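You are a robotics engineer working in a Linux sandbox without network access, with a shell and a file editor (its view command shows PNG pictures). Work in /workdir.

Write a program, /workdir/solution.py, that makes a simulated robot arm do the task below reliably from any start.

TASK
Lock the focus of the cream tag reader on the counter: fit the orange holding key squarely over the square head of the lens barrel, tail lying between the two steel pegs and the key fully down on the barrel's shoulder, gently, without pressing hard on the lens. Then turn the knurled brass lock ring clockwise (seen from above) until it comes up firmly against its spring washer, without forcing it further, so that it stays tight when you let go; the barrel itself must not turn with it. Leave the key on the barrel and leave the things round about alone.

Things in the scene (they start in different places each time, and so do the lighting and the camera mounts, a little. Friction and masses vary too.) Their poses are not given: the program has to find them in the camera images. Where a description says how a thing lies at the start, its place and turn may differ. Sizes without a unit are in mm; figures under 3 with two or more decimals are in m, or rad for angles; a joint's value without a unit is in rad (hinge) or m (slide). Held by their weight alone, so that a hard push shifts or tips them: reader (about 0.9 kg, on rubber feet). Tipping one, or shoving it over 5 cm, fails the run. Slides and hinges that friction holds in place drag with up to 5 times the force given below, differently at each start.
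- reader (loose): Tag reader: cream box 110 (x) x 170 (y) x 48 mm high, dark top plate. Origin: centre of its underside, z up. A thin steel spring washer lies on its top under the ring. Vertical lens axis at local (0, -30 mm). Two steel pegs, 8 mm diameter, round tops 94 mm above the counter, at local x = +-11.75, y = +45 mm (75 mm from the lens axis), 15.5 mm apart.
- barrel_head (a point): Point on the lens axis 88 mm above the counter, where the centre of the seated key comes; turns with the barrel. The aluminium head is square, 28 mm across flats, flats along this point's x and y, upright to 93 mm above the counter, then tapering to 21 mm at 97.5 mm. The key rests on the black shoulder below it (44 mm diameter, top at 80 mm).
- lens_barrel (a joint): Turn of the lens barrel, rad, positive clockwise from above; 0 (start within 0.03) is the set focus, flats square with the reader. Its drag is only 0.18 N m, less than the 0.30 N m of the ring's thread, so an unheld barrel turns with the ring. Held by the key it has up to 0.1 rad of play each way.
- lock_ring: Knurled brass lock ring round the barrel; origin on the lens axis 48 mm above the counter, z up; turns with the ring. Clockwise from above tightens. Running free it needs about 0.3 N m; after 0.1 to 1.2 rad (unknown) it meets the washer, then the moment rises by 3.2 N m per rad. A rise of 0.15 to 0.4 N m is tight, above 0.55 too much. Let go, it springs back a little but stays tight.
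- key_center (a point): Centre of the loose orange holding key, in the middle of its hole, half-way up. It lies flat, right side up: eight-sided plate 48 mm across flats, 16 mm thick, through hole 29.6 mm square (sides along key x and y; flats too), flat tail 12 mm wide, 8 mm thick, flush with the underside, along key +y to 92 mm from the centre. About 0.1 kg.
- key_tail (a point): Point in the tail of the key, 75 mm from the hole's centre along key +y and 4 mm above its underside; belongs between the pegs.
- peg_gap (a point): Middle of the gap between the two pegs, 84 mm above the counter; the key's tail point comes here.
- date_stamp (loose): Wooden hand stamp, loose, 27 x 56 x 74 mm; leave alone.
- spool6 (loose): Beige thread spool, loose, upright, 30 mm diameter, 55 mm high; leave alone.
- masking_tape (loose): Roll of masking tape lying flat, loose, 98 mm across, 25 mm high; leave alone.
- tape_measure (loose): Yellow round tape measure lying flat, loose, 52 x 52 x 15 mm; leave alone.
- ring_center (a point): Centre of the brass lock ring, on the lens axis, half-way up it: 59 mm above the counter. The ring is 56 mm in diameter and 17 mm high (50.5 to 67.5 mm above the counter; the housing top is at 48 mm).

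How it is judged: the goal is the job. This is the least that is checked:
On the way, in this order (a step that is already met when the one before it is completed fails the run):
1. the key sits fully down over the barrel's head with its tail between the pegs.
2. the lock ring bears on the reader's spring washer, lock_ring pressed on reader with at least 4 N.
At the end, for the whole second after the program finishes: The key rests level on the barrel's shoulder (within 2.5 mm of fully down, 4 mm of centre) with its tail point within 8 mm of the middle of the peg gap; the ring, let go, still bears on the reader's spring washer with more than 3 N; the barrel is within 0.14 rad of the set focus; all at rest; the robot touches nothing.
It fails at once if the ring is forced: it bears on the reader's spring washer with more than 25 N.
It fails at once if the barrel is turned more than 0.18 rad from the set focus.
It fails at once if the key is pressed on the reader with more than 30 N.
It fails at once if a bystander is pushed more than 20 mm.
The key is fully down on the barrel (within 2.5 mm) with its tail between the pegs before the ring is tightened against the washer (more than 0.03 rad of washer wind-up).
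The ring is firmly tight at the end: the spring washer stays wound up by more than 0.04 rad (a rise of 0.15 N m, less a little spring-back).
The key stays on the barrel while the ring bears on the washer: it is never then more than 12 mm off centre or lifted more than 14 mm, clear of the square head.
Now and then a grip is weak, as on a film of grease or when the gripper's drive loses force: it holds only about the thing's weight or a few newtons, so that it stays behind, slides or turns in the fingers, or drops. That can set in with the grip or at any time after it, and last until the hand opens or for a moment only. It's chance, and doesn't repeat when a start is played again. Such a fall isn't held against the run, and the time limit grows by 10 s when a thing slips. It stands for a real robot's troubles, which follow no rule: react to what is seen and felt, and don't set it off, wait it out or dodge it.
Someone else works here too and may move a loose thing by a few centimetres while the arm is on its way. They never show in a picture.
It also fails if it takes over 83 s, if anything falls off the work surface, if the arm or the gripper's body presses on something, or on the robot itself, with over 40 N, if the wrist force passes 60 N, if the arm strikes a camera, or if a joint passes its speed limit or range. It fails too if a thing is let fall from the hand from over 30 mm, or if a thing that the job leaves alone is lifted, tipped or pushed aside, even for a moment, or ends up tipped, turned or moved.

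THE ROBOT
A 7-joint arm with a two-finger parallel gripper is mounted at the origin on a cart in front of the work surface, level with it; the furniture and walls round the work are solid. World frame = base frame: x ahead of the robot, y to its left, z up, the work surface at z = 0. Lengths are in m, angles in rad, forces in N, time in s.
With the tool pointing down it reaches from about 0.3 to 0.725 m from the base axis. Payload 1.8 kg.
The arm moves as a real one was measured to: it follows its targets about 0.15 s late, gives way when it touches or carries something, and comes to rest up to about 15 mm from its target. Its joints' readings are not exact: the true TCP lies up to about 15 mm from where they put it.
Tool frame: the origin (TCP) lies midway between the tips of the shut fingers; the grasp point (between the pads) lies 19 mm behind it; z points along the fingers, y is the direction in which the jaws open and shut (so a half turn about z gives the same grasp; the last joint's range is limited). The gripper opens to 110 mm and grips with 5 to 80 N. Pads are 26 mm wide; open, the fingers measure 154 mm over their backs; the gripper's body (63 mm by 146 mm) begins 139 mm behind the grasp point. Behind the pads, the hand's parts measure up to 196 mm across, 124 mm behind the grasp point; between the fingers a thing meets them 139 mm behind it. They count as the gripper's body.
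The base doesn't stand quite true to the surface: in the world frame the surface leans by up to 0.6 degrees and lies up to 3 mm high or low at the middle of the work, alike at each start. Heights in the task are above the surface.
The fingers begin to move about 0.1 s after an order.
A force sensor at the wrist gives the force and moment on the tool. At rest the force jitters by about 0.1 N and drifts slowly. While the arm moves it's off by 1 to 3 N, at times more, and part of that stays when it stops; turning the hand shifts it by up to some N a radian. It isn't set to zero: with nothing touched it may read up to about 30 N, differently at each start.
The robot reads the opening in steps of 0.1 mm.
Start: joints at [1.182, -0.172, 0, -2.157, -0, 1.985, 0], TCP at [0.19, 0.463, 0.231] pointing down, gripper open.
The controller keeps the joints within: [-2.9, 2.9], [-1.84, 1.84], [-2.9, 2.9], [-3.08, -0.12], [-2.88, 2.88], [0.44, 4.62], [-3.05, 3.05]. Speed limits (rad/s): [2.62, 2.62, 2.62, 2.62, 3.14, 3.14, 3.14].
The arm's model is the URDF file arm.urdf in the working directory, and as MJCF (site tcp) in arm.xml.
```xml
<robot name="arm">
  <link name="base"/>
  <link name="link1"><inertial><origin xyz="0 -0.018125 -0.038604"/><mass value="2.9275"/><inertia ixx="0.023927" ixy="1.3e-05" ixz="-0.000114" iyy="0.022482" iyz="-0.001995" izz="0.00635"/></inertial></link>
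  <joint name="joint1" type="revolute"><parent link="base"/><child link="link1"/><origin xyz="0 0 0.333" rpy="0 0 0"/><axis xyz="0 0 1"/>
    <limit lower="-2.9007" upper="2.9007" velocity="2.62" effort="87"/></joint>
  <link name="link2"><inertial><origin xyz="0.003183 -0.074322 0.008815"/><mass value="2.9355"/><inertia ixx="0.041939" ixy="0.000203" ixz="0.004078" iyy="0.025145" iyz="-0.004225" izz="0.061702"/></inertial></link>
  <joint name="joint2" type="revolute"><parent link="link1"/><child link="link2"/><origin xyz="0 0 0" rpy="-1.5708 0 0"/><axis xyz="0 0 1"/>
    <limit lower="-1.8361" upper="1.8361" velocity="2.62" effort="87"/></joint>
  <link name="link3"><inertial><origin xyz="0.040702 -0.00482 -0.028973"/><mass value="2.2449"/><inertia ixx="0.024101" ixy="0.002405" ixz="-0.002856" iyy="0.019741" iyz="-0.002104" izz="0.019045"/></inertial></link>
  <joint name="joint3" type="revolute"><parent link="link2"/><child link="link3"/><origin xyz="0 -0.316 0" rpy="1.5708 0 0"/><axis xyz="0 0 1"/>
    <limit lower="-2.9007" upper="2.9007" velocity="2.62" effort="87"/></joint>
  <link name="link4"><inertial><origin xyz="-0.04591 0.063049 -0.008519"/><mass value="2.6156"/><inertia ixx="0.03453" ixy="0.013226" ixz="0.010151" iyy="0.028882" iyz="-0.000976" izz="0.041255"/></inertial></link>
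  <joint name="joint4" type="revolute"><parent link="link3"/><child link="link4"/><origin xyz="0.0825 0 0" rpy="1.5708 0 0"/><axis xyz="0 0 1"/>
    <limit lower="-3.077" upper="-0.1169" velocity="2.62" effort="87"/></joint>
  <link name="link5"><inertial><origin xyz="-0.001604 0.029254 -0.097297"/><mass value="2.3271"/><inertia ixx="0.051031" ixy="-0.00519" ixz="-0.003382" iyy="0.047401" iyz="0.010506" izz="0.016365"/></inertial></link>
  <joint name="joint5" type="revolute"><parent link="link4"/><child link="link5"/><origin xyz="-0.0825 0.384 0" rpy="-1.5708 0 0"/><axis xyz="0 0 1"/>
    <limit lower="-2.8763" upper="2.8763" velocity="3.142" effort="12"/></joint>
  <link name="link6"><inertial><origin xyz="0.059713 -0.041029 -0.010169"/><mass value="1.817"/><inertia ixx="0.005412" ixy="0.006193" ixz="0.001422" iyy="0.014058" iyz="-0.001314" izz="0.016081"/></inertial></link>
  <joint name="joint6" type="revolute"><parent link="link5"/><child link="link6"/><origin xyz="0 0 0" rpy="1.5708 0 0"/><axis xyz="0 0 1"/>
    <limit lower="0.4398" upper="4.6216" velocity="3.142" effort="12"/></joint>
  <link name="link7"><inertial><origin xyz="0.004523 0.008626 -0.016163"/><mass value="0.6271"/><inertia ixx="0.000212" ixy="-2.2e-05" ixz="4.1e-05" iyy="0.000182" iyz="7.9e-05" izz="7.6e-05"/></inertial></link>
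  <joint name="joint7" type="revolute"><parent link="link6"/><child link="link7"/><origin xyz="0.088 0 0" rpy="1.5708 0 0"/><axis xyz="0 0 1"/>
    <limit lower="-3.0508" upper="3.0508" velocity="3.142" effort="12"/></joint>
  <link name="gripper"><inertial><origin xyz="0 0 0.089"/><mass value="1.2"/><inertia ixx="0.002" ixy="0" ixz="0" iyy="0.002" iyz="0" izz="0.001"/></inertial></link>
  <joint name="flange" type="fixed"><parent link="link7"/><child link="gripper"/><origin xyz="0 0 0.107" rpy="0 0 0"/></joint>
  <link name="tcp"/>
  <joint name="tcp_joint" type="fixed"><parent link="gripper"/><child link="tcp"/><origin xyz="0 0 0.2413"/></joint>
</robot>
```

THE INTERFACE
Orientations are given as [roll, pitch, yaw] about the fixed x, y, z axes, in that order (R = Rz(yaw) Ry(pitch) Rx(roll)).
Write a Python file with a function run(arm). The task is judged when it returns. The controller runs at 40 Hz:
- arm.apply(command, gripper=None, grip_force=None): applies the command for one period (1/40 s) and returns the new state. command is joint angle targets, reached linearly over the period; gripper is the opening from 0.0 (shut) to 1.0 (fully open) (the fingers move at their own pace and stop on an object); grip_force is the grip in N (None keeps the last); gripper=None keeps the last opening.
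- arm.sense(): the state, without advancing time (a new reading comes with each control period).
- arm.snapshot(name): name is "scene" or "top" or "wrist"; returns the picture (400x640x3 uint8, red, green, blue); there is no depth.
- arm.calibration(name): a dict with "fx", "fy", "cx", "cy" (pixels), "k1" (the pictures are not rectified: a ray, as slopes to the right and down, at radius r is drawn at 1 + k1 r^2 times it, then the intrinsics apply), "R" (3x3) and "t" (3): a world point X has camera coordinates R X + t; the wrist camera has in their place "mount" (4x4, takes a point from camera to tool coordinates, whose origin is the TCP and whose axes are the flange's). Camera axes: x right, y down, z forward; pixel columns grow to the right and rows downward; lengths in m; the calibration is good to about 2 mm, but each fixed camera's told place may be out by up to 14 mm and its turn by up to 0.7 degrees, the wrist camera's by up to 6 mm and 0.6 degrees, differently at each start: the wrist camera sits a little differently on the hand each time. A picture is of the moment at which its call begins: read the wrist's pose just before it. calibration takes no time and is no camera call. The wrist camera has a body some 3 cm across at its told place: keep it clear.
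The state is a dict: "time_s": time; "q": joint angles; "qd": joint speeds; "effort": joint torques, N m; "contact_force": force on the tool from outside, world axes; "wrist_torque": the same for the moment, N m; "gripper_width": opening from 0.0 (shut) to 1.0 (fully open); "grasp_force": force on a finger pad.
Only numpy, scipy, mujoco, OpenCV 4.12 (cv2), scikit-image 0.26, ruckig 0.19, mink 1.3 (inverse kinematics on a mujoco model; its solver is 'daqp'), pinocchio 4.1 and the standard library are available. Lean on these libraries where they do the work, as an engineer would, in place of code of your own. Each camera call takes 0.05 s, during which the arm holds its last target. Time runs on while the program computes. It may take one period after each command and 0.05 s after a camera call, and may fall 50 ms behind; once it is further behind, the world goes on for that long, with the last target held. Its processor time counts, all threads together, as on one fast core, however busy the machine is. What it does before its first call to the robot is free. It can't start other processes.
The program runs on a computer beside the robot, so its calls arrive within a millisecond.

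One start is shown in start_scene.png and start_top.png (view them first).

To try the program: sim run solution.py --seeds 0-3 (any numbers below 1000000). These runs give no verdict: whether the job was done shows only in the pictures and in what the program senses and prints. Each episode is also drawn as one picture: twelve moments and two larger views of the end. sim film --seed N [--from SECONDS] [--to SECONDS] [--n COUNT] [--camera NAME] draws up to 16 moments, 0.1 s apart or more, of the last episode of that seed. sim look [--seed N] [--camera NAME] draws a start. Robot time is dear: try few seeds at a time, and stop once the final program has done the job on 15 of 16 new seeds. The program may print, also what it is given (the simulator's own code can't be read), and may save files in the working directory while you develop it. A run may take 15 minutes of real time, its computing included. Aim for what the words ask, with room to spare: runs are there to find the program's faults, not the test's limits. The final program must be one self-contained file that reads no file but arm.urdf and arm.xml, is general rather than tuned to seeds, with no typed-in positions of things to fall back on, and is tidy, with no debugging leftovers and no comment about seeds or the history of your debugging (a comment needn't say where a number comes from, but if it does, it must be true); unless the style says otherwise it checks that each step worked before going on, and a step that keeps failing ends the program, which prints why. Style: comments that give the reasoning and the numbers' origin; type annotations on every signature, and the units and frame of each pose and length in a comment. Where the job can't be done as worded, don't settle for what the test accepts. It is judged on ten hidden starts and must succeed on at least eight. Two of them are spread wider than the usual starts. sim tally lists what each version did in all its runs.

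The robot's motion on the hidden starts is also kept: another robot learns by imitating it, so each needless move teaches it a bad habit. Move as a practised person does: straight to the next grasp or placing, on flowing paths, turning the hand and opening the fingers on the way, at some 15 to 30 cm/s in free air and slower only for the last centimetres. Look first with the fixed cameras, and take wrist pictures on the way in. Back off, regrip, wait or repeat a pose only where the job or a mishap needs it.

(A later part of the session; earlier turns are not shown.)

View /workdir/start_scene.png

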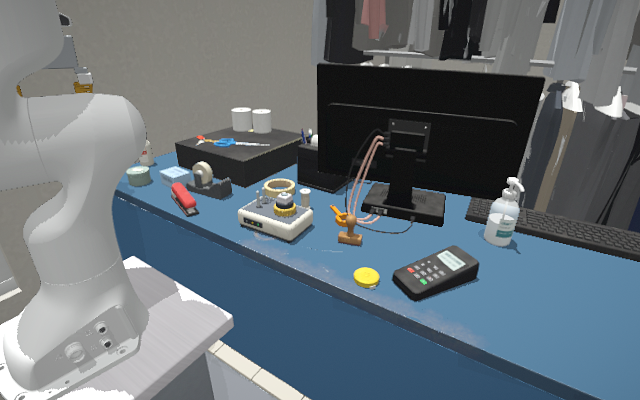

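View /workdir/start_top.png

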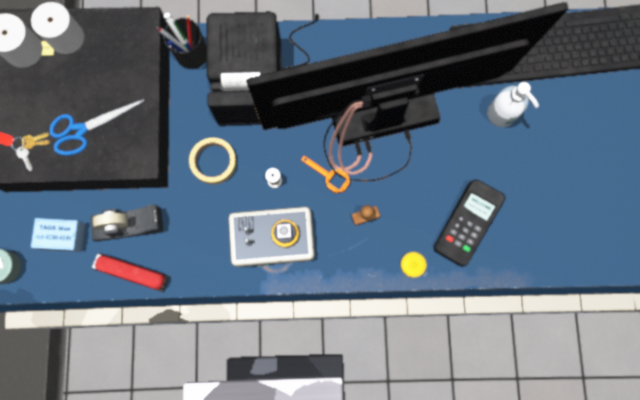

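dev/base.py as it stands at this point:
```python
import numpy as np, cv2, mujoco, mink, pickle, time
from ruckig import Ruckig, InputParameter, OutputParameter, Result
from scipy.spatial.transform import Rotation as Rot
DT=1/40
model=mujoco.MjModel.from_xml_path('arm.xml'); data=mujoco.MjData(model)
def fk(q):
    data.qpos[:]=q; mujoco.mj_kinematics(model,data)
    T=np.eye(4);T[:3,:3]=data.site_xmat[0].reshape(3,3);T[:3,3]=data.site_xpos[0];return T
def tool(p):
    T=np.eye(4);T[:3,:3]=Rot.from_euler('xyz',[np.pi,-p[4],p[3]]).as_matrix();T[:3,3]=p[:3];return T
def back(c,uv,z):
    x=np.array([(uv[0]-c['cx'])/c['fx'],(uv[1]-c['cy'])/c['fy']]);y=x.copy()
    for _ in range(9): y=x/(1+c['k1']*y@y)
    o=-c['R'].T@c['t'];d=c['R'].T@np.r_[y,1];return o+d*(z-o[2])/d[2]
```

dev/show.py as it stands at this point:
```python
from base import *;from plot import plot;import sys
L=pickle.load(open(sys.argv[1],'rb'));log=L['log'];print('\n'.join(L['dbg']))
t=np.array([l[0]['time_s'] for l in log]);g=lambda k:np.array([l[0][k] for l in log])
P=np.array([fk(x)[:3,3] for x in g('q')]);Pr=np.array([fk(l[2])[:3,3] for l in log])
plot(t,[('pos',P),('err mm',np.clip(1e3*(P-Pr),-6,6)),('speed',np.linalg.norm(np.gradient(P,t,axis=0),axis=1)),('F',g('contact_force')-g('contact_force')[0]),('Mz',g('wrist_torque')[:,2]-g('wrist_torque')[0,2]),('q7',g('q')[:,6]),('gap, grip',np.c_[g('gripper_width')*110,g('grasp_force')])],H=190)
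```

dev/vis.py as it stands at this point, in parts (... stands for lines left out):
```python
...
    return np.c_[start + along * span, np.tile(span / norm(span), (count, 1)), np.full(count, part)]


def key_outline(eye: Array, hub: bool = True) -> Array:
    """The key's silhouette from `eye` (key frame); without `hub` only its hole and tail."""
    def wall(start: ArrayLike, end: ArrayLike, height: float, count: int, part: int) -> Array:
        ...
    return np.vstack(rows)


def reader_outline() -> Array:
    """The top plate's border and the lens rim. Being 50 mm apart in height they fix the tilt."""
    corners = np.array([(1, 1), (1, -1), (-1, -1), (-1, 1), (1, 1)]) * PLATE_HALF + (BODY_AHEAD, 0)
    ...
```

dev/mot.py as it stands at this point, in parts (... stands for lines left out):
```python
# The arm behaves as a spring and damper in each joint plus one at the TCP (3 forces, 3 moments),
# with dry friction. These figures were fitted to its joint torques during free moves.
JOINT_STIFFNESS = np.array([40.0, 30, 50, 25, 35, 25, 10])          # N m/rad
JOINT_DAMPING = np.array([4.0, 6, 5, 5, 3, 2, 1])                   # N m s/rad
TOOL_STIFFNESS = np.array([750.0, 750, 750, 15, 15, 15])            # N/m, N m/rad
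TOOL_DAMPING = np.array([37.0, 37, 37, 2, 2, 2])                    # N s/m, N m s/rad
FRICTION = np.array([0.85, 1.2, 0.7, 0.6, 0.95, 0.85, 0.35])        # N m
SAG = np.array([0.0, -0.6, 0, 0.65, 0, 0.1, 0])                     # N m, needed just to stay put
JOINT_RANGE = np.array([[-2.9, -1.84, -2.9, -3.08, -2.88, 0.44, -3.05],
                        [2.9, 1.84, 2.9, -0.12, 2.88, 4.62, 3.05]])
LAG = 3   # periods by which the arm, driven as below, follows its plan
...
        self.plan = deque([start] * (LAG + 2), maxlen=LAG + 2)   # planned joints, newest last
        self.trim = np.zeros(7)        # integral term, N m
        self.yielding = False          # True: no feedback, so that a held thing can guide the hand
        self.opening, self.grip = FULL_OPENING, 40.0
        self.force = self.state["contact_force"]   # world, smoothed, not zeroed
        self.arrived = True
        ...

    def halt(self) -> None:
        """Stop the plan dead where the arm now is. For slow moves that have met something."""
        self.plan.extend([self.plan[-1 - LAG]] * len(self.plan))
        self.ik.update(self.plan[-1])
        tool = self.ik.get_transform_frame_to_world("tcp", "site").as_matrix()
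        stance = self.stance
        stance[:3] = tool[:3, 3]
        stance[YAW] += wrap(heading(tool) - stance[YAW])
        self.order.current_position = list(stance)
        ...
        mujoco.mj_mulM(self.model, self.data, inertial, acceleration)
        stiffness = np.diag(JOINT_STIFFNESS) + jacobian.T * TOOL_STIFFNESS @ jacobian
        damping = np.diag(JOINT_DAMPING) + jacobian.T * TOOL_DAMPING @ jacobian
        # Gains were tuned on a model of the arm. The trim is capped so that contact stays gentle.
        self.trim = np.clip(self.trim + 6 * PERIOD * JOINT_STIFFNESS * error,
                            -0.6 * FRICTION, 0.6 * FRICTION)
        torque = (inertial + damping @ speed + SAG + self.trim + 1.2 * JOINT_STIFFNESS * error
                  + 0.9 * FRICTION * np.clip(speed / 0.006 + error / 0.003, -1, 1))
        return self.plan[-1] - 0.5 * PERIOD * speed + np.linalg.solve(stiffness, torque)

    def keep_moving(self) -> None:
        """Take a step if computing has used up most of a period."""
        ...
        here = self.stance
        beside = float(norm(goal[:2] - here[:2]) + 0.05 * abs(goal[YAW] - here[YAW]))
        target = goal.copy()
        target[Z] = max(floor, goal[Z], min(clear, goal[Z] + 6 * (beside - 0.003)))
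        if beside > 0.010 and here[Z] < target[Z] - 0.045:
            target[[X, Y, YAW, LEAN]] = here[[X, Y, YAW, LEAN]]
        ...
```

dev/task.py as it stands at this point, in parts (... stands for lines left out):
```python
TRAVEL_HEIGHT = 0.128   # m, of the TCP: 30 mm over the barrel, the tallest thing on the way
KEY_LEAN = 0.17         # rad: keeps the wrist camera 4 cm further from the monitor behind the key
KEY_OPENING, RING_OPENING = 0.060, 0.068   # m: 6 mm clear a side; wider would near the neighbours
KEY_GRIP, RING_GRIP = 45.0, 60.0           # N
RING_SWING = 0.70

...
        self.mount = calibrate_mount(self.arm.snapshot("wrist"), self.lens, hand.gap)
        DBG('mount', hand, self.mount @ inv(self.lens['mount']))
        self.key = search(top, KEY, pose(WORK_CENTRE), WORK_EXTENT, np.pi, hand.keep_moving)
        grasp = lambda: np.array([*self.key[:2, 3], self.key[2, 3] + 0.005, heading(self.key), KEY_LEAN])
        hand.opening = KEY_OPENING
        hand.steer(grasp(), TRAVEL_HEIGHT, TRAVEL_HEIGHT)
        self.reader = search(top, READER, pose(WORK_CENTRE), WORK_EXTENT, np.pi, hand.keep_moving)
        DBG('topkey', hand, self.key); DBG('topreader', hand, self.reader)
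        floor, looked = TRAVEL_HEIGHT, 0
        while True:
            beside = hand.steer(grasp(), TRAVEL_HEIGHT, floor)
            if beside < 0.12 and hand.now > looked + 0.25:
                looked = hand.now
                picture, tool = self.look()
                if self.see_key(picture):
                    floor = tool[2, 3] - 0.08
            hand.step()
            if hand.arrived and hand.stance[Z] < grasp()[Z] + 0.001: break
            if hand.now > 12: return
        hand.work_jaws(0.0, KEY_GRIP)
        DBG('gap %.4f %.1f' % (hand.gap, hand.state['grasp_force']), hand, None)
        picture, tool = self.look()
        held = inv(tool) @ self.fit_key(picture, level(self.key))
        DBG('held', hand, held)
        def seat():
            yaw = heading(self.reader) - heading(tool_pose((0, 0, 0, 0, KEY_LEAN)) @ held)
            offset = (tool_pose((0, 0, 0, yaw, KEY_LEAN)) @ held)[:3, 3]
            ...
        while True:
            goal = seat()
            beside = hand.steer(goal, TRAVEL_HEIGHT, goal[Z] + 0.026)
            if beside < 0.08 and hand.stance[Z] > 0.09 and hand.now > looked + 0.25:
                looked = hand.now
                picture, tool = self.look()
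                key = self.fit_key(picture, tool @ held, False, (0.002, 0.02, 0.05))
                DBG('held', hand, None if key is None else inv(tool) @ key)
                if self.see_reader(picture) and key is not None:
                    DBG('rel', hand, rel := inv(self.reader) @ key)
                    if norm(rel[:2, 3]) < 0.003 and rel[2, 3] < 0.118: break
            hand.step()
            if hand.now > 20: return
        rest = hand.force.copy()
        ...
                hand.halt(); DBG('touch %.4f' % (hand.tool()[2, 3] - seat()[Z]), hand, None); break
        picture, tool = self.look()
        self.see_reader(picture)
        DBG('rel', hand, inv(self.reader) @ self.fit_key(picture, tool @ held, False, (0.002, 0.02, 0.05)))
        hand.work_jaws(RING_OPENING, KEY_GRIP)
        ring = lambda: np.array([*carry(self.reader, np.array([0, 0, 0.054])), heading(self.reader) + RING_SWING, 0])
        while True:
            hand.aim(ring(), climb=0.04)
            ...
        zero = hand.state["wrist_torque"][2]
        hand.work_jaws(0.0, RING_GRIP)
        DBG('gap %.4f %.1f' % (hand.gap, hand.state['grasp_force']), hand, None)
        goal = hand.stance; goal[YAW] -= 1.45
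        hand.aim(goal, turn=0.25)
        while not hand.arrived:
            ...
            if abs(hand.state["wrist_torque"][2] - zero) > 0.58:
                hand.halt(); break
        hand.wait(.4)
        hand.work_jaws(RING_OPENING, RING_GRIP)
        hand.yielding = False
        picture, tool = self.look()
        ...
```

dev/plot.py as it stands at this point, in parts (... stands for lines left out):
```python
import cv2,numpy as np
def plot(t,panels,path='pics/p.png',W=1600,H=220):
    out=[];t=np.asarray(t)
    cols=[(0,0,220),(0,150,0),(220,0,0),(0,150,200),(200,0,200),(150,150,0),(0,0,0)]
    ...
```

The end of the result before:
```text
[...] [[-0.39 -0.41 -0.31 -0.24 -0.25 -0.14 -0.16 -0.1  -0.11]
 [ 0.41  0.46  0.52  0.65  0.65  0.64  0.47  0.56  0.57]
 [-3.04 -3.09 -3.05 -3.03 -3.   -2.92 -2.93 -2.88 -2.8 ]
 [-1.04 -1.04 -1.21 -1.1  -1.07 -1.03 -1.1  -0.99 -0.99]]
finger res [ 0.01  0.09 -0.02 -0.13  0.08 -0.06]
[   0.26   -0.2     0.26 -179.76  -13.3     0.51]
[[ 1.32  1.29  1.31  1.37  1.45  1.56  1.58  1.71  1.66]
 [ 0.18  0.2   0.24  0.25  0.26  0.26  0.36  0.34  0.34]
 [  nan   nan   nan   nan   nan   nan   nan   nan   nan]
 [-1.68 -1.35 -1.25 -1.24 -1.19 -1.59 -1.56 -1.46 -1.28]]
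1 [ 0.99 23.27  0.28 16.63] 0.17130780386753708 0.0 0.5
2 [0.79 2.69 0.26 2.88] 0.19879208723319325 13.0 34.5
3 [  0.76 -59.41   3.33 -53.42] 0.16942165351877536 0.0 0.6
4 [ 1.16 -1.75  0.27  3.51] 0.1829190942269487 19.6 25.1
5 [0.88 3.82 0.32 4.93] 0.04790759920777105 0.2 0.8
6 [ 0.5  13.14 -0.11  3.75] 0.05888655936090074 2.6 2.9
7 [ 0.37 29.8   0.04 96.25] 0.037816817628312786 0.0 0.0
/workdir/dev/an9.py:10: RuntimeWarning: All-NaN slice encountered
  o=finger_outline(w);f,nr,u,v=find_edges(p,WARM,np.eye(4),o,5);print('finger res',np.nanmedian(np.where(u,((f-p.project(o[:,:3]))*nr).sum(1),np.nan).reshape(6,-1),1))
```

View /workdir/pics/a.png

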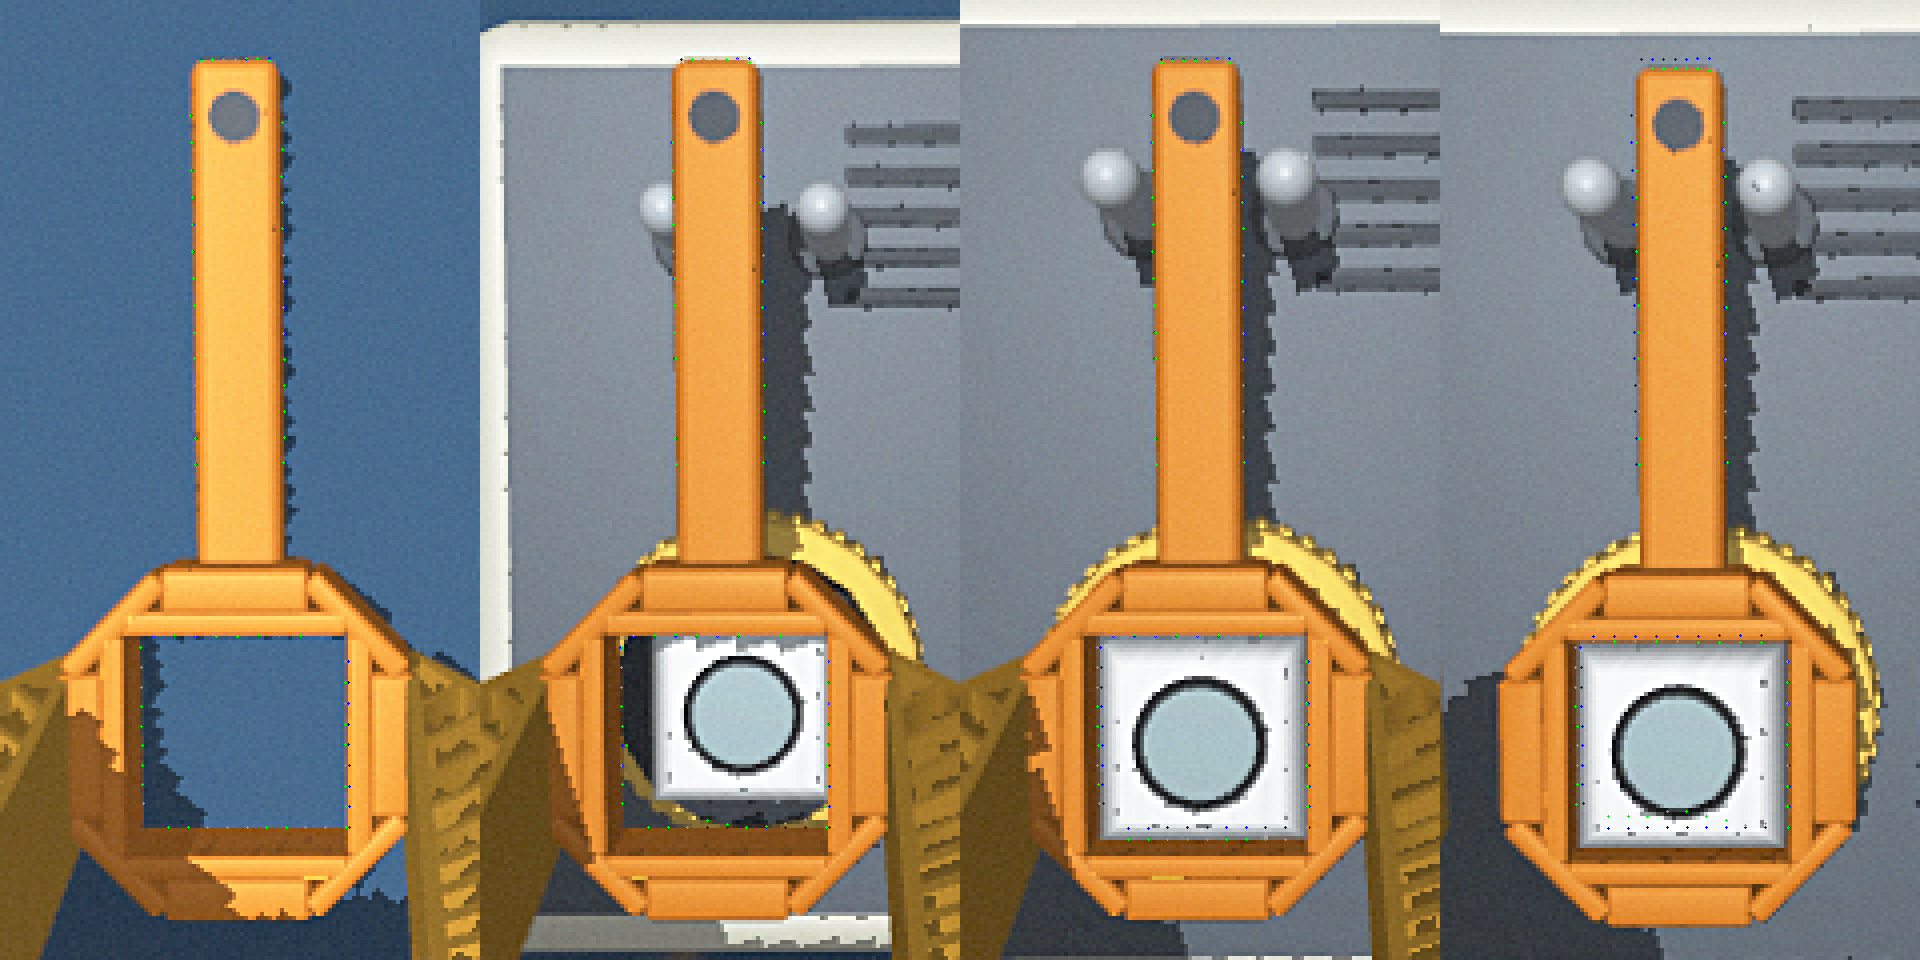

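```bash
cd /workdir; python - <<'E'
s=open('dev/vis.py').read()
a=s.index('def key_outline');b=s.index('def reader_outline')
s=s[:a]+'''def key_outline(eye: Array, over_barrel: bool) -> Array:
    """The key's silhouette from `eye` (key frame, m). Part 0 is the hub, part 1 the tail.

    Over the barrel the hub's walls that face the eye are left out: the head hides their feet
    inside the hole, and outside it they run into the ring's colour.
    """
    turn = np.pi / 8 + np.pi / 4 * np.arange(8)
    rim = KEY_HALF / np.cos(np.pi / 8) * np.c_[np.cos(turn), np.sin(turn)]
    hole = HOLE_HALF * np.array([(1, 1), (1, -1), (-1, -1), (-1, 1), (1, 1)])
    tail = np.array([(0.030, -TAIL_HALF), (TAIL_END, -TAIL_HALF),
                     (TAIL_END, TAIL_HALF), (0.030, TAIL_HALF)])
    rows = []
    for corners, height, count, part in ((rim, KEY_THICK, 6, 0), (hole, KEY_THICK, 9, 0),
                                         (tail, TAIL_THICK, 12, 1)):
        for start, end in zip(corners, corners[1:]):
            facing = (eye[:2] - start) @ (end[1] - start[1], start[0] - end[0]) > 0
            if not (facing and over_barrel and part == 0):
                # A wall that faces the eye ends at its foot, any other at its (rounded) top.
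                z = 0.001 if facing else height - 0.001
                rows.append(edge((*start, z), (*end, z), count, part))
    return np.vstack(rows)


'''+s[b:]
open('dev/vis.py','w').write(s)
s=open('dev/mot.py').read()
s=s.replace("np.array([4.0, 6, 5, 5, 3, 2, 1])                   #","np.array([5.0, 6.6, 5, 6, 3.5, 2.1, 1.2])           #")
s=s.replace("np.array([37.0, 37, 37, 2, 2, 2])","np.array([35.0, 35, 35, 2, 2, 2])")
s=s.replace('''FRICTION = np.array([0.85, 1.2, 0.7, 0.6, 0.95, 0.85, 0.35])        # N m
SAG = np.array([0.0, -0.6, 0, 0.65, 0, 0.1, 0])                     # N m, needed just to stay put
''','''FRICTION = np.array([1.0, 0.8, 0.75, 0.25, 0.9, 0.78, 0.37])        # N m, without load
LOAD_FRICTION, SAG = 0.027, 0.03   # shares of a joint's gravity load: as friction, left unsupported
''')
s=s.replace('''        self.trim = np.clip(self.trim + 6 * PERIOD * JOINT_STIFFNESS * error,
                            -0.6 * FRICTION, 0.6 * FRICTION)
        torque = (inertial + damping @ speed + SAG + self.trim + 1.2 * JOINT_STIFFNESS * error
                  + 0.9 * FRICTION * np.clip(speed / 0.006 + error / 0.003, -1, 1))
''','''        self.trim = np.clip(self.trim + 6 * PERIOD * JOINT_STIFFNESS * error,
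                            -0.5 * friction, 0.5 * friction)
        torque = (inertial + damping @ speed + SAG * gravity + self.lift * jacobian[2]
                  + 0.92 * friction * np.clip(speed / 0.006 + error / 0.003, -1, 1)
                  + 1.2 * JOINT_STIFFNESS * error + self.trim)
''')
s=s.replace('''        # Gains were tuned''','''        gravity = self.data.qfrc_bias
        friction = FRICTION + LOAD_FRICTION * np.abs(gravity)
        # Gains were tuned''')
s=s.replace('''        self.opening, self.grip = FULL''','''        self.lift = 0.0                # N, upward force that the hand is to exert
        self.opening, self.grip = FULL''')
s=s.replace('''        self.plan.extend([self.plan[-1 - LAG]] * len(self.plan))
        self.ik.update(self.plan[-1])
        tool = self.ik.get_transform_frame_to_world("tcp", "site").as_matrix()
        stance = self.stance
''','''        self.plan.extend([self.state["q"]] * len(self.plan))
        self.ik.update(self.state["q"])
        tool, stance = self.tool(), self.stance
''')
s=s.replace("min(clear, goal[Z] + 6 * (beside - 0.003)))","min(clear, 0.115 + 0.3 * beside, goal[Z] + 6 * (beside - 0.003)))")
open('dev/mot.py','w').write(s)
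s=open('dev/task.py').read()
s=s.replace("hub=True","hub=False").replace("tool @ held, False","tool @ held, True").replace("45.0, 60.0","45.0, 45.0").replace("+ 0.005, heading","+ 0.0065, heading")
s=s.replace("hand.steer(grasp(), TRAVEL_HEIGHT,","hand.steer(grasp(), 0.23,")
s=s.replace("        DBG('held', hand, held)\n","        DBG('held', hand, held); hand.lift = 1.0\n")
s=s.replace("if beside < 0.08 and hand.stance[Z] > 0.09 and hand.now","if hand.now").replace("if self.see_reader(picture) and key is not None:","if beside < 0.08 and self.see_reader(picture) and key is not None:")
s=s.replace("        hand.work_jaws(RING_OPENING, KEY_GRIP)\n","""        hand.lift = 0.0
        hand.work_jaws(RING_OPENING, KEY_GRIP)
        picture, tool = self.look()
        k = self.fit_key(picture, self.reader @ pose((0, 0, SHOULDER)), True, (0.003, 0.02, 0.05))
        DBG('seated', hand, None if k is None else inv(self.reader) @ k)
        if k is None: return
""").replace("        DBG('rel', hand, inv(self.reader) @ self.fit_key(picture, tool @ held, True, (0.002, 0.02, 0.05)))\n","").replace("        picture, tool = self.look()\n        self.see_reader(picture)\n        hand.lift","        hand.lift")
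a=s.index("        goal = hand.stance; goal[YAW] -= 1.45");b=s.index("        hand.work_jaws(RING_OPENING, RING_GRIP)")
s=s[:a]+'''        z0 = hand.tool()[2, 3]
        for i in range(12):
            hand.lift = -20 * (i + 1) / 12; hand.step()
        goal = hand.stance; goal[YAW] -= 1.45
        hand.aim(goal, turn=0.3)
        while not hand.arrived:
            hand.step()
            if abs(hand.state["wrist_torque"][2] - zero) > 0.54 or hand.tool()[2, 3] < z0 - 0.004:
                hand.halt(); break
        for i in range(12):
            hand.lift = -20 * (11 - i) / 12; hand.step()
'''+s[b:]
open('dev/task.py','w').write(s)
E
cat > dev/ring.py <<'E'
from base import *;from plot import plot;import sys
out=[]
for f in sys.argv[1:]:
    L=pickle.load(open(f,'rb'));log=L['log'];g=lambda k:np.array([l[0][k] for l in log])
    gap=g('gripper_width')*110;k=np.where((gap>50)&(gap<58)&(g('grasp_force')>1))[0]
    if len(k)<10: print(f,'no ring');continue
    k=k[k>k[-1]-600];a=k[np.r_[0,np.where(np.diff(k)>1)[0]+1]];a=[x for x in a if x+8 in k][0]-8;b=k[-1]+8
    t=g('time_s')[a:b];z=np.array([fk(x)[2,3] for x in g('q')[a:b]]);M=g('wrist_torque')[a:b,2];F=g('contact_force')[a:b]
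    plot(t,[(f+' Mz(r) dq7/2(g) Fz/50(b) dz/10mm(y) grip/100(m)',np.c_[M-M[:4].mean(),(g('q')[a:b,6]-g('q')[a,6])/2,(F[:,2]-F[0,2])/50,(z-z[0])*100,g('grasp_force')[a:b]/100])],W=900,H=330);out.append(cv2.imread('pics/p.png'))
out+=[out[0]*0]*(len(out)%2);cv2.imwrite('pics/p.png',np.vstack([np.hstack(out[i:i+2]) for i in range(0,len(out),2)]))
E
cat dev/vis.py dev/mot.py dev/task.py dev/wrap.py > dev/try.py; sim run dev/try.py --seeds 0-5 | tee data/last.txt; F=$(grep -o 'data/r_[0-9]*.pkl' data/last.txt); for f in $F; do echo $f; python dev/show.py $f | grep -E 'mount|gap|touch|seated|top'; done;  python dev/show.py $(echo $F|cut -d' ' -f2); cp pics/p.png pics/a.png; python dev/ring.py $F
```

View /workdir/pics/p.png

View /workdir/pics/a.png

```text
seed 0: ran (16.8 s)
  peaks (forces smoothed over 0.04 s; joint_speed as a share of its limit): {'wrist_N': 20.63, 'joint_speed': 0.33}
  printed:
    data/r_41148331.pkl
seed 1: ran (21.32 s)
  peaks (forces smoothed over 0.04 s; joint_speed as a share of its limit): {'wrist_N': 2.92, 'joint_speed': 0.38}
  printed:
    data/r_41148331.pkl
seed 2: ran (18.12 s)
  peaks (forces smoothed over 0.04 s; joint_speed as a share of its limit): {'wrist_N': 19.22, 'joint_speed': 0.52}; upsets: ['holding_key was moved 19 mm at 3.0 s']
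  printed:
    data/r_41148331.pkl
seed 3: ran (17.9 s)
  peaks (forces smoothed over 0.04 s; joint_speed as a share of its limit): {'wrist_N': 17.76, 'joint_speed': 0.49}; upsets: ['holding_key was moved 25 mm at 2.6 s']
  printed:
    data/r_41148331.pkl
seed 4: ran (17.15 s)
  peaks (forces smoothed over 0.04 s; joint_speed as a share of its limit): {'wrist_N': 20.89, 'joint_speed': 0.4}
  printed:
    data/r_41148331.pkl
seed 5: ran (21.32 s)
  peaks (forces smoothed over 0.04 s; joint_speed as a share of its limit): {'wrist_N': 3.19, 'joint_speed': 0.55}
  printed:
    data/r_41148331.pkl
seed 0 drawn, picture: /workdir/pics/film_9_0.png
seed 1 drawn, picture: /workdir/pics/film_9_1.png
seed 2 drawn, picture: /workdir/pics/film_9_2.png
seed 3 drawn, picture: /workdir/pics/film_9_3.png
seed 4 drawn, picture: /workdir/pics/film_9_4.png
seed 5 drawn, picture: /workdir/pics/film_9_5.png
6 run
data/r_41148331.pkl
 0.00 mount      tcp [189.2 461.8 230.3] [-4.5 -1.2  0.9 -0.   0.1 -0.3]
 1.12 topkey     tcp [221.7 414.7 232.5] [ 517.  -159.     0.     0.     0.   -28.7]
 1.12 topreader  tcp [221.7 414.7 232.5] [478.  -42.    0.    0.    0.   81.3]
 5.40 gap 0.0450 45.0 tcp [ 526.9 -164.3   10.3] 
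data/r_41148331.pkl
 0.00 mount      tcp [189.2 461.8 230.3] [-4.5 -1.2  0.9 -0.   0.1 -0.3]
 1.12 topkey     tcp [221.7 414.7 232.5] [ 517.  -159.     0.     0.     0.   -28.7]
 1.12 topreader  tcp [221.7 414.7 232.5] [478.  -42.    0.    0.    0.   81.3]
 5.40 gap 0.0450 45.0 tcp [ 526.9 -164.3   10.3] 
data/r_41148331.pkl
 0.00 mount      tcp [189.2 461.8 230.3] [-4.5 -1.2  0.9 -0.   0.1 -0.3]
 1.12 topkey     tcp [221.7 414.7 232.5] [ 517.  -159.     0.     0.     0.   -28.7]
 1.12 topreader  tcp [221.7 414.7 232.5] [478.  -42.    0.    0.    0.   81.3]
 5.40 gap 0.0450 45.0 tcp [ 526.9 -164.3   10.3] 
data/r_41148331.pkl
 0.00 mount      tcp [189.2 461.8 230.3] [-4.5 -1.2  0.9 -0.   0.1 -0.3]
 1.12 topkey     tcp [221.7 414.7 232.5] [ 517.  -159.     0.     0.     0.   -28.7]
 1.12 topreader  tcp [221.7 414.7 232.5] [478.  -42.    0.    0.    0.   81.3]
 5.40 gap 0.0450 45.0 tcp [ 526.9 -164.3   10.3] 
data/r_41148331.pkl
 0.00 mount      tcp [189.2 461.8 230.3] [-4.5 -1.2  0.9 -0.   0.1 -0.3]
 1.12 topkey     tcp [221.7 414.7 232.5] [ 517.  -159.     0.     0.     0.   -28.7]
 1.12 topreader  tcp [221.7 414.7 232.5] [478.  -42.    0.    0.    0.   81.3]
 5.40 gap 0.0450 45.0 tcp [ 526.9 -164.3   10.3] 
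data/r_41148331.pkl
 0.00 mount      tcp [189.2 461.8 230.3] [-4.5 -1.2  0.9 -0.   0.1 -0.3]
 1.12 topkey     tcp [221.7 414.7 232.5] [ 517.  -159.     0.     0.     0.   -28.7]
 1.12 topreader  tcp [221.7 414.7 232.5] [478.  -42.    0.    0.    0.   81.3]
 5.40 gap 0.0450 45.0 tcp [ 526.9 -164.3   10.3] 
 0.00 mount      tcp [189.2 461.8 230.3] [-4.5 -1.2  0.9 -0.   0.1 -0.3]
 1.12 topkey     tcp [221.7 414.7 232.5] [ 517.  -159.     0.     0.     0.   -28.7]
 1.12 topreader  tcp [221.7 414.7 232.5] [478.  -42.    0.    0.    0.   81.3]
 3.08 key        tcp [465.8 -84.8 152.8] [ 525.3 -168.9    7.8    0.1    0.3  -31.4]
 3.33 key        tcp [ 498.2 -139.3  145.7] [ 525.7 -168.6    6.9   -0.2    0.4  -31.3]
 3.60 key        tcp [ 520.6 -166.2  117.6] [ 526.  -167.8    4.6   -0.1   -0.3  -31.2]
 3.88 key        tcp [ 518.4 -165.4   65.9] [ 525.8 -165.9    3.8   -0.4   -0.2  -31. ]
 4.15 key        tcp [ 522.1 -165.7   45.1] [ 525.7 -164.6    3.6   -0.2   -0.3  -30.9]
 4.42 key        tcp [ 521.7 -164.5   26.6] [ 525.6 -164.     3.6   -0.2   -0.3  -30.8]
 4.70 key        tcp [ 521.9 -164.1   17.9] [ 525.5 -163.7    3.4   -0.1   -0.5  -30.8]
 4.97 key        tcp [ 521.8 -162.6    9.2] [ 525.3 -163.3    3.3   -0.2   -0.3  -30.8]
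 5.40 gap 0.0450 45.0 tcp [ 526.9 -164.3   10.3] 
 5.50 held       tcp [ 526.7 -164.2   10.1] [ -2.9  -0.1   6.6 180.   -9.5  -0. ]
 5.60 held       tcp [ 526.7 -164.2   10.2] [  -2.8   -0.2    5.5 -179.9  -10.     0.1]
 5.88 held       tcp [ 528.  -165.6   35.1] [ -2.8  -0.1   5.4 180.  -10.    0. ]
 6.15 held       tcp [ 528.  -166.1   97.7] [  -2.9   -0.2    6.1 -179.9   -9.8    0.1]
 6.42 held       tcp [ 519.6 -153.7  129.2] [  -2.9   -0.3    6.1 -179.8   -9.8    0.1]
 6.70 held       tcp [ 511.2 -133.3  129.8] [  -2.9   -0.3    6.3 -179.7   -9.8    0.1]
 6.97 held       tcp [ 505.1 -113.7  128.3] [  -2.9   -0.3    6.5 -179.7  -10.    -0. ]
 7.25 held       tcp [497.5 -92.8 129.8] [  -2.8   -0.3    6.4 -179.6  -10.     0.1]
 7.53 held       tcp [491.4 -72.7 126.6] [  -2.8   -0.4    6.4 -179.3   -9.9    0.2]
 7.58 reader     tcp [489.8 -68.6 126.6] 
 7.80 held       tcp [485.1 -48.2 128. ] [  -2.8   -0.4    6.2 -179.7  -10.3    0.1]
 7.83 reader     tcp [484.1 -45.9 126.8] 
 8.07 held       tcp [472.7 -39.6 116.6] [  -2.8   -0.4    6.5 -179.3  -10.     0.2]
 8.10 reader     tcp [473.2 -39.1 116.4] 
 8.35 held       tcp [474.  -39.  111.7] [  -2.8   -0.4    6.5 -179.3  -10.     0.2]
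 8.38 reader     tcp [474.1 -39.  111.7] 
 8.62 held       tcp [474.6 -39.1 111.8] [  -2.8   -0.4    6.5 -179.3  -10.     0.2]
 8.68 reader     tcp [474.6 -39.2 111.9] 
 8.90 held       tcp [474.9 -39.3 111.9] [  -2.8   -0.4    6.5 -179.3  -10.     0.2]
 8.95 reader     tcp [474.9 -39.3 111.9] 
 9.18 held       tcp [475.  -39.3 111.9] [  -2.8   -0.4    6.5 -179.3  -10.     0.2]
 9.22 reader     tcp [475.  -39.3 111.9] 
 9.45 held       tcp [475.  -39.3 111.9] [  -2.8   -0.4    6.5 -179.4  -10.     0.2]
 9.50 reader     tcp [475.  -39.3 112. ] 
 9.72 held       tcp [475.1 -39.4 112. ] [  -2.8   -0.4    6.5 -179.3  -10.     0.2]
 9.78 reader     tcp [475.2 -39.5 112.1] 
10.00 held       tcp [475.2 -39.5 112.2] [  -2.8   -0.4    6.5 -179.3  -10.     0.2]
10.05 reader     tcp [475.2 -39.5 112.1] 
10.28 held       tcp [475.2 -39.7 112.1] [  -2.8   -0.4    6.5 -179.3  -10.     0.2]
10.32 reader     tcp [475.2 -39.7 112.1] 
10.55 held       tcp [475.2 -39.6 112.1] [  -2.8   -0.4    6.5 -179.3  -10.     0.2]
10.57 reader     tcp [475.2 -39.6 112.1] 
10.82 held       tcp [475.1 -39.8 112. ] [  -2.8   -0.4    6.5 -179.3  -10.     0.2]
10.88 reader     tcp [475.2 -39.8 112. ] 
11.10 held       tcp [475.2 -39.7 112. ] [  -2.8   -0.4    6.5 -179.3  -10.     0.1]
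11.15 reader     tcp [475.2 -39.7 112. ] 
11.38 held       tcp [475.2 -39.7 112. ] [  -2.8   -0.4    6.4 -179.3  -10.     0.1]
11.43 reader     tcp [475.2 -39.7 112. ] 
11.65 held       tcp [475.1 -39.7 111.9] [  -2.8   -0.4    6.4 -179.3  -10.     0.2]
11.68 reader     tcp [475.2 -39.7 112. ] 
11.93 held       tcp [475.2 -39.7 111.9] [  -2.8   -0.4    6.5 -179.3   -9.9    0.2]
11.95 reader     tcp [475.1 -39.7 111.9] 
12.20 held       tcp [475.2 -39.7 112. ] [  -2.8   -0.4    6.5 -179.3  -10.     0.2]
12.25 reader     tcp [475.2 -39.7 112. ] 
12.47 held       tcp [475.2 -39.7 111.9] [  -2.8   -0.4    6.5 -179.3  -10.     0.1]
12.53 reader     tcp [475.2 -39.7 111.9] 
12.75 held       tcp [475.1 -39.7 111.9] [  -2.8   -0.4    6.5 -179.3   -9.9    0.2]
12.78 reader     tcp [475.1 -39.7 111.9] 
13.03 held       tcp [475.1 -39.7 111.9] [  -2.8   -0.4    6.5 -179.3  -10.     0.1]
13.07 reader     tcp [475.1 -39.7 111.8] 
13.30 held       tcp [475.2 -39.7 111.9] [  -2.8   -0.4    6.5 -179.3  -10.     0.2]
13.32 reader     tcp [475.1 -39.7 111.8] 
13.57 held       tcp [475.1 -39.7 111.9] [  -2.8   -0.4    6.4 -179.3  -10.     0.2]
13.62 reader     tcp [475.2 -39.7 111.9] 
13.85 held       tcp [475.2 -39.7 111.8] [  -2.8   -0.4    6.5 -179.3  -10.     0.2]
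13.90 reader     tcp [475.2 -39.7 111.8] 
14.12 held       tcp [475.2 -39.7 111.8] [  -2.8   -0.4    6.5 -179.3  -10.     0.2]
14.18 reader     tcp [475.1 -39.7 111.8] 
14.40 held       tcp [475.2 -39.7 111.8] [  -2.9   -0.4    6.5 -179.3   -9.9    0.2]
14.43 reader     tcp [475.2 -39.7 111.8] 
14.68 held       tcp [475.1 -39.7 111.8] [  -2.8   -0.4    6.5 -179.3   -9.9    0.2]
14.72 reader     tcp [475.2 -39.7 111.8] 
14.95 held       tcp [475.1 -39.7 111.8] [  -2.8   -0.4    6.5 -179.3  -10.     0.2]
14.97 reader     tcp [475.1 -39.7 111.8] 
15.22 held       tcp [475.2 -39.7 111.8] [  -2.8   -0.4    6.5 -179.3   -9.9    0.2]
15.28 reader     tcp [475.2 -39.7 111.9] 
15.50 held       tcp [475.1 -39.6 111.8] [  -2.8   -0.4    6.5 -179.3  -10.     0.2]
15.53 reader     tcp [475.1 -39.7 111.8] 
15.78 held       tcp [475.1 -39.7 111.8] [  -2.9   -0.4    6.4 -179.3   -9.9    0.2]
15.82 reader     tcp [475.1 -39.6 111.8] 
16.05 held       tcp [475.1 -39.6 111.7] [  -2.8   -0.4    6.5 -179.4   -9.9    0.2]
16.07 reader     tcp [475.1 -39.6 111.8] 
16.32 held       tcp [475.1 -39.7 111.8] [  -2.8   -0.4    6.5 -179.3   -9.9    0.1]
16.38 reader     tcp [475.1 -39.7 111.8] 
16.60 held       tcp [475.1 -39.7 111.7] [  -2.8   -0.4    6.5 -179.3  -10.     0.1]
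16.62 reader     tcp [475.1 -39.7 111.7] 
16.88 held       tcp [475.1 -39.7 111.8] [  -2.8   -0.4    6.5 -179.3  -10.     0.2]
16.90 reader     tcp [475.2 -39.6 111.8] 
17.15 held       tcp [475.1 -39.7 111.7] [  -2.8   -0.4    6.5 -179.3  -10.     0.2]
17.20 reader     tcp [475.1 -39.7 111.7] 
17.43 held       tcp [475.1 -39.7 111.8] [  -2.8   -0.4    6.5 -179.3  -10.     0.1]
17.48 reader     tcp [475.1 -39.6 111.7] 
17.70 held       tcp [475.2 -39.6 111.8] [  -2.9   -0.4    6.5 -179.4   -9.9    0.2]
17.73 reader     tcp [475.2 -39.6 111.8] 
17.98 held       tcp [475.1 -39.6 111.8] [  -2.8   -0.4    6.5 -179.3   -9.9    0.2]
18.00 reader     tcp [475.1 -39.6 111.7] 
18.25 held       tcp [475.2 -39.6 111.8] [  -2.9   -0.4    6.4 -179.4   -9.9    0.2]
18.30 reader     tcp [475.2 -39.6 111.8] 
18.52 held       tcp [475.1 -39.7 111.7] [  -2.8   -0.4    6.5 -179.3  -10.     0.2]
18.57 reader     tcp [475.1 -39.7 111.8] 
18.80 held       tcp [475.1 -39.6 111.7] [  -2.9   -0.4    6.5 -179.3   -9.9    0.2]
18.85 reader     tcp [475.2 -39.6 111.8] 
19.07 held       tcp [475.1 -39.6 111.7] [  -2.8   -0.4    6.5 -179.3  -10.     0.2]
19.10 reader     tcp [475.2 -39.6 111.8] 
19.35 held       tcp [475.1 -39.6 111.7] [  -2.8   -0.4    6.5 -179.3  -10.     0.1]
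19.40 reader     tcp [475.1 -39.6 111.8] 
19.62 held       tcp [475.1 -39.7 111.7] [  -2.8   -0.4    6.5 -179.3  -10.     0.2]
19.68 reader     tcp [475.2 -39.6 111.8] 
19.90 held       tcp [475.2 -39.6 111.8] [  -2.8   -0.4    6.5 -179.3  -10.     0.2]
19.95 reader     tcp [475.2 -39.6 111.8] 
data/r_41148331.pkl no ring
data/r_41148331.pkl no ring
data/r_41148331.pkl no ring
data/r_41148331.pkl no ring
data/r_41148331.pkl no ring
data/r_41148331.pkl no ring
Traceback (most recent call last):
  File "/workdir/dev/ring.py", line 10, in <module>
    out+=[out[0]*0]*(len(out)%2);cv2.imwrite('pics/p.png',np.vstack([np.hstack(out[i:i+2]) for i in range(0,len(out),2)]))
          ~~~^^^
IndexError: list index out of range
```

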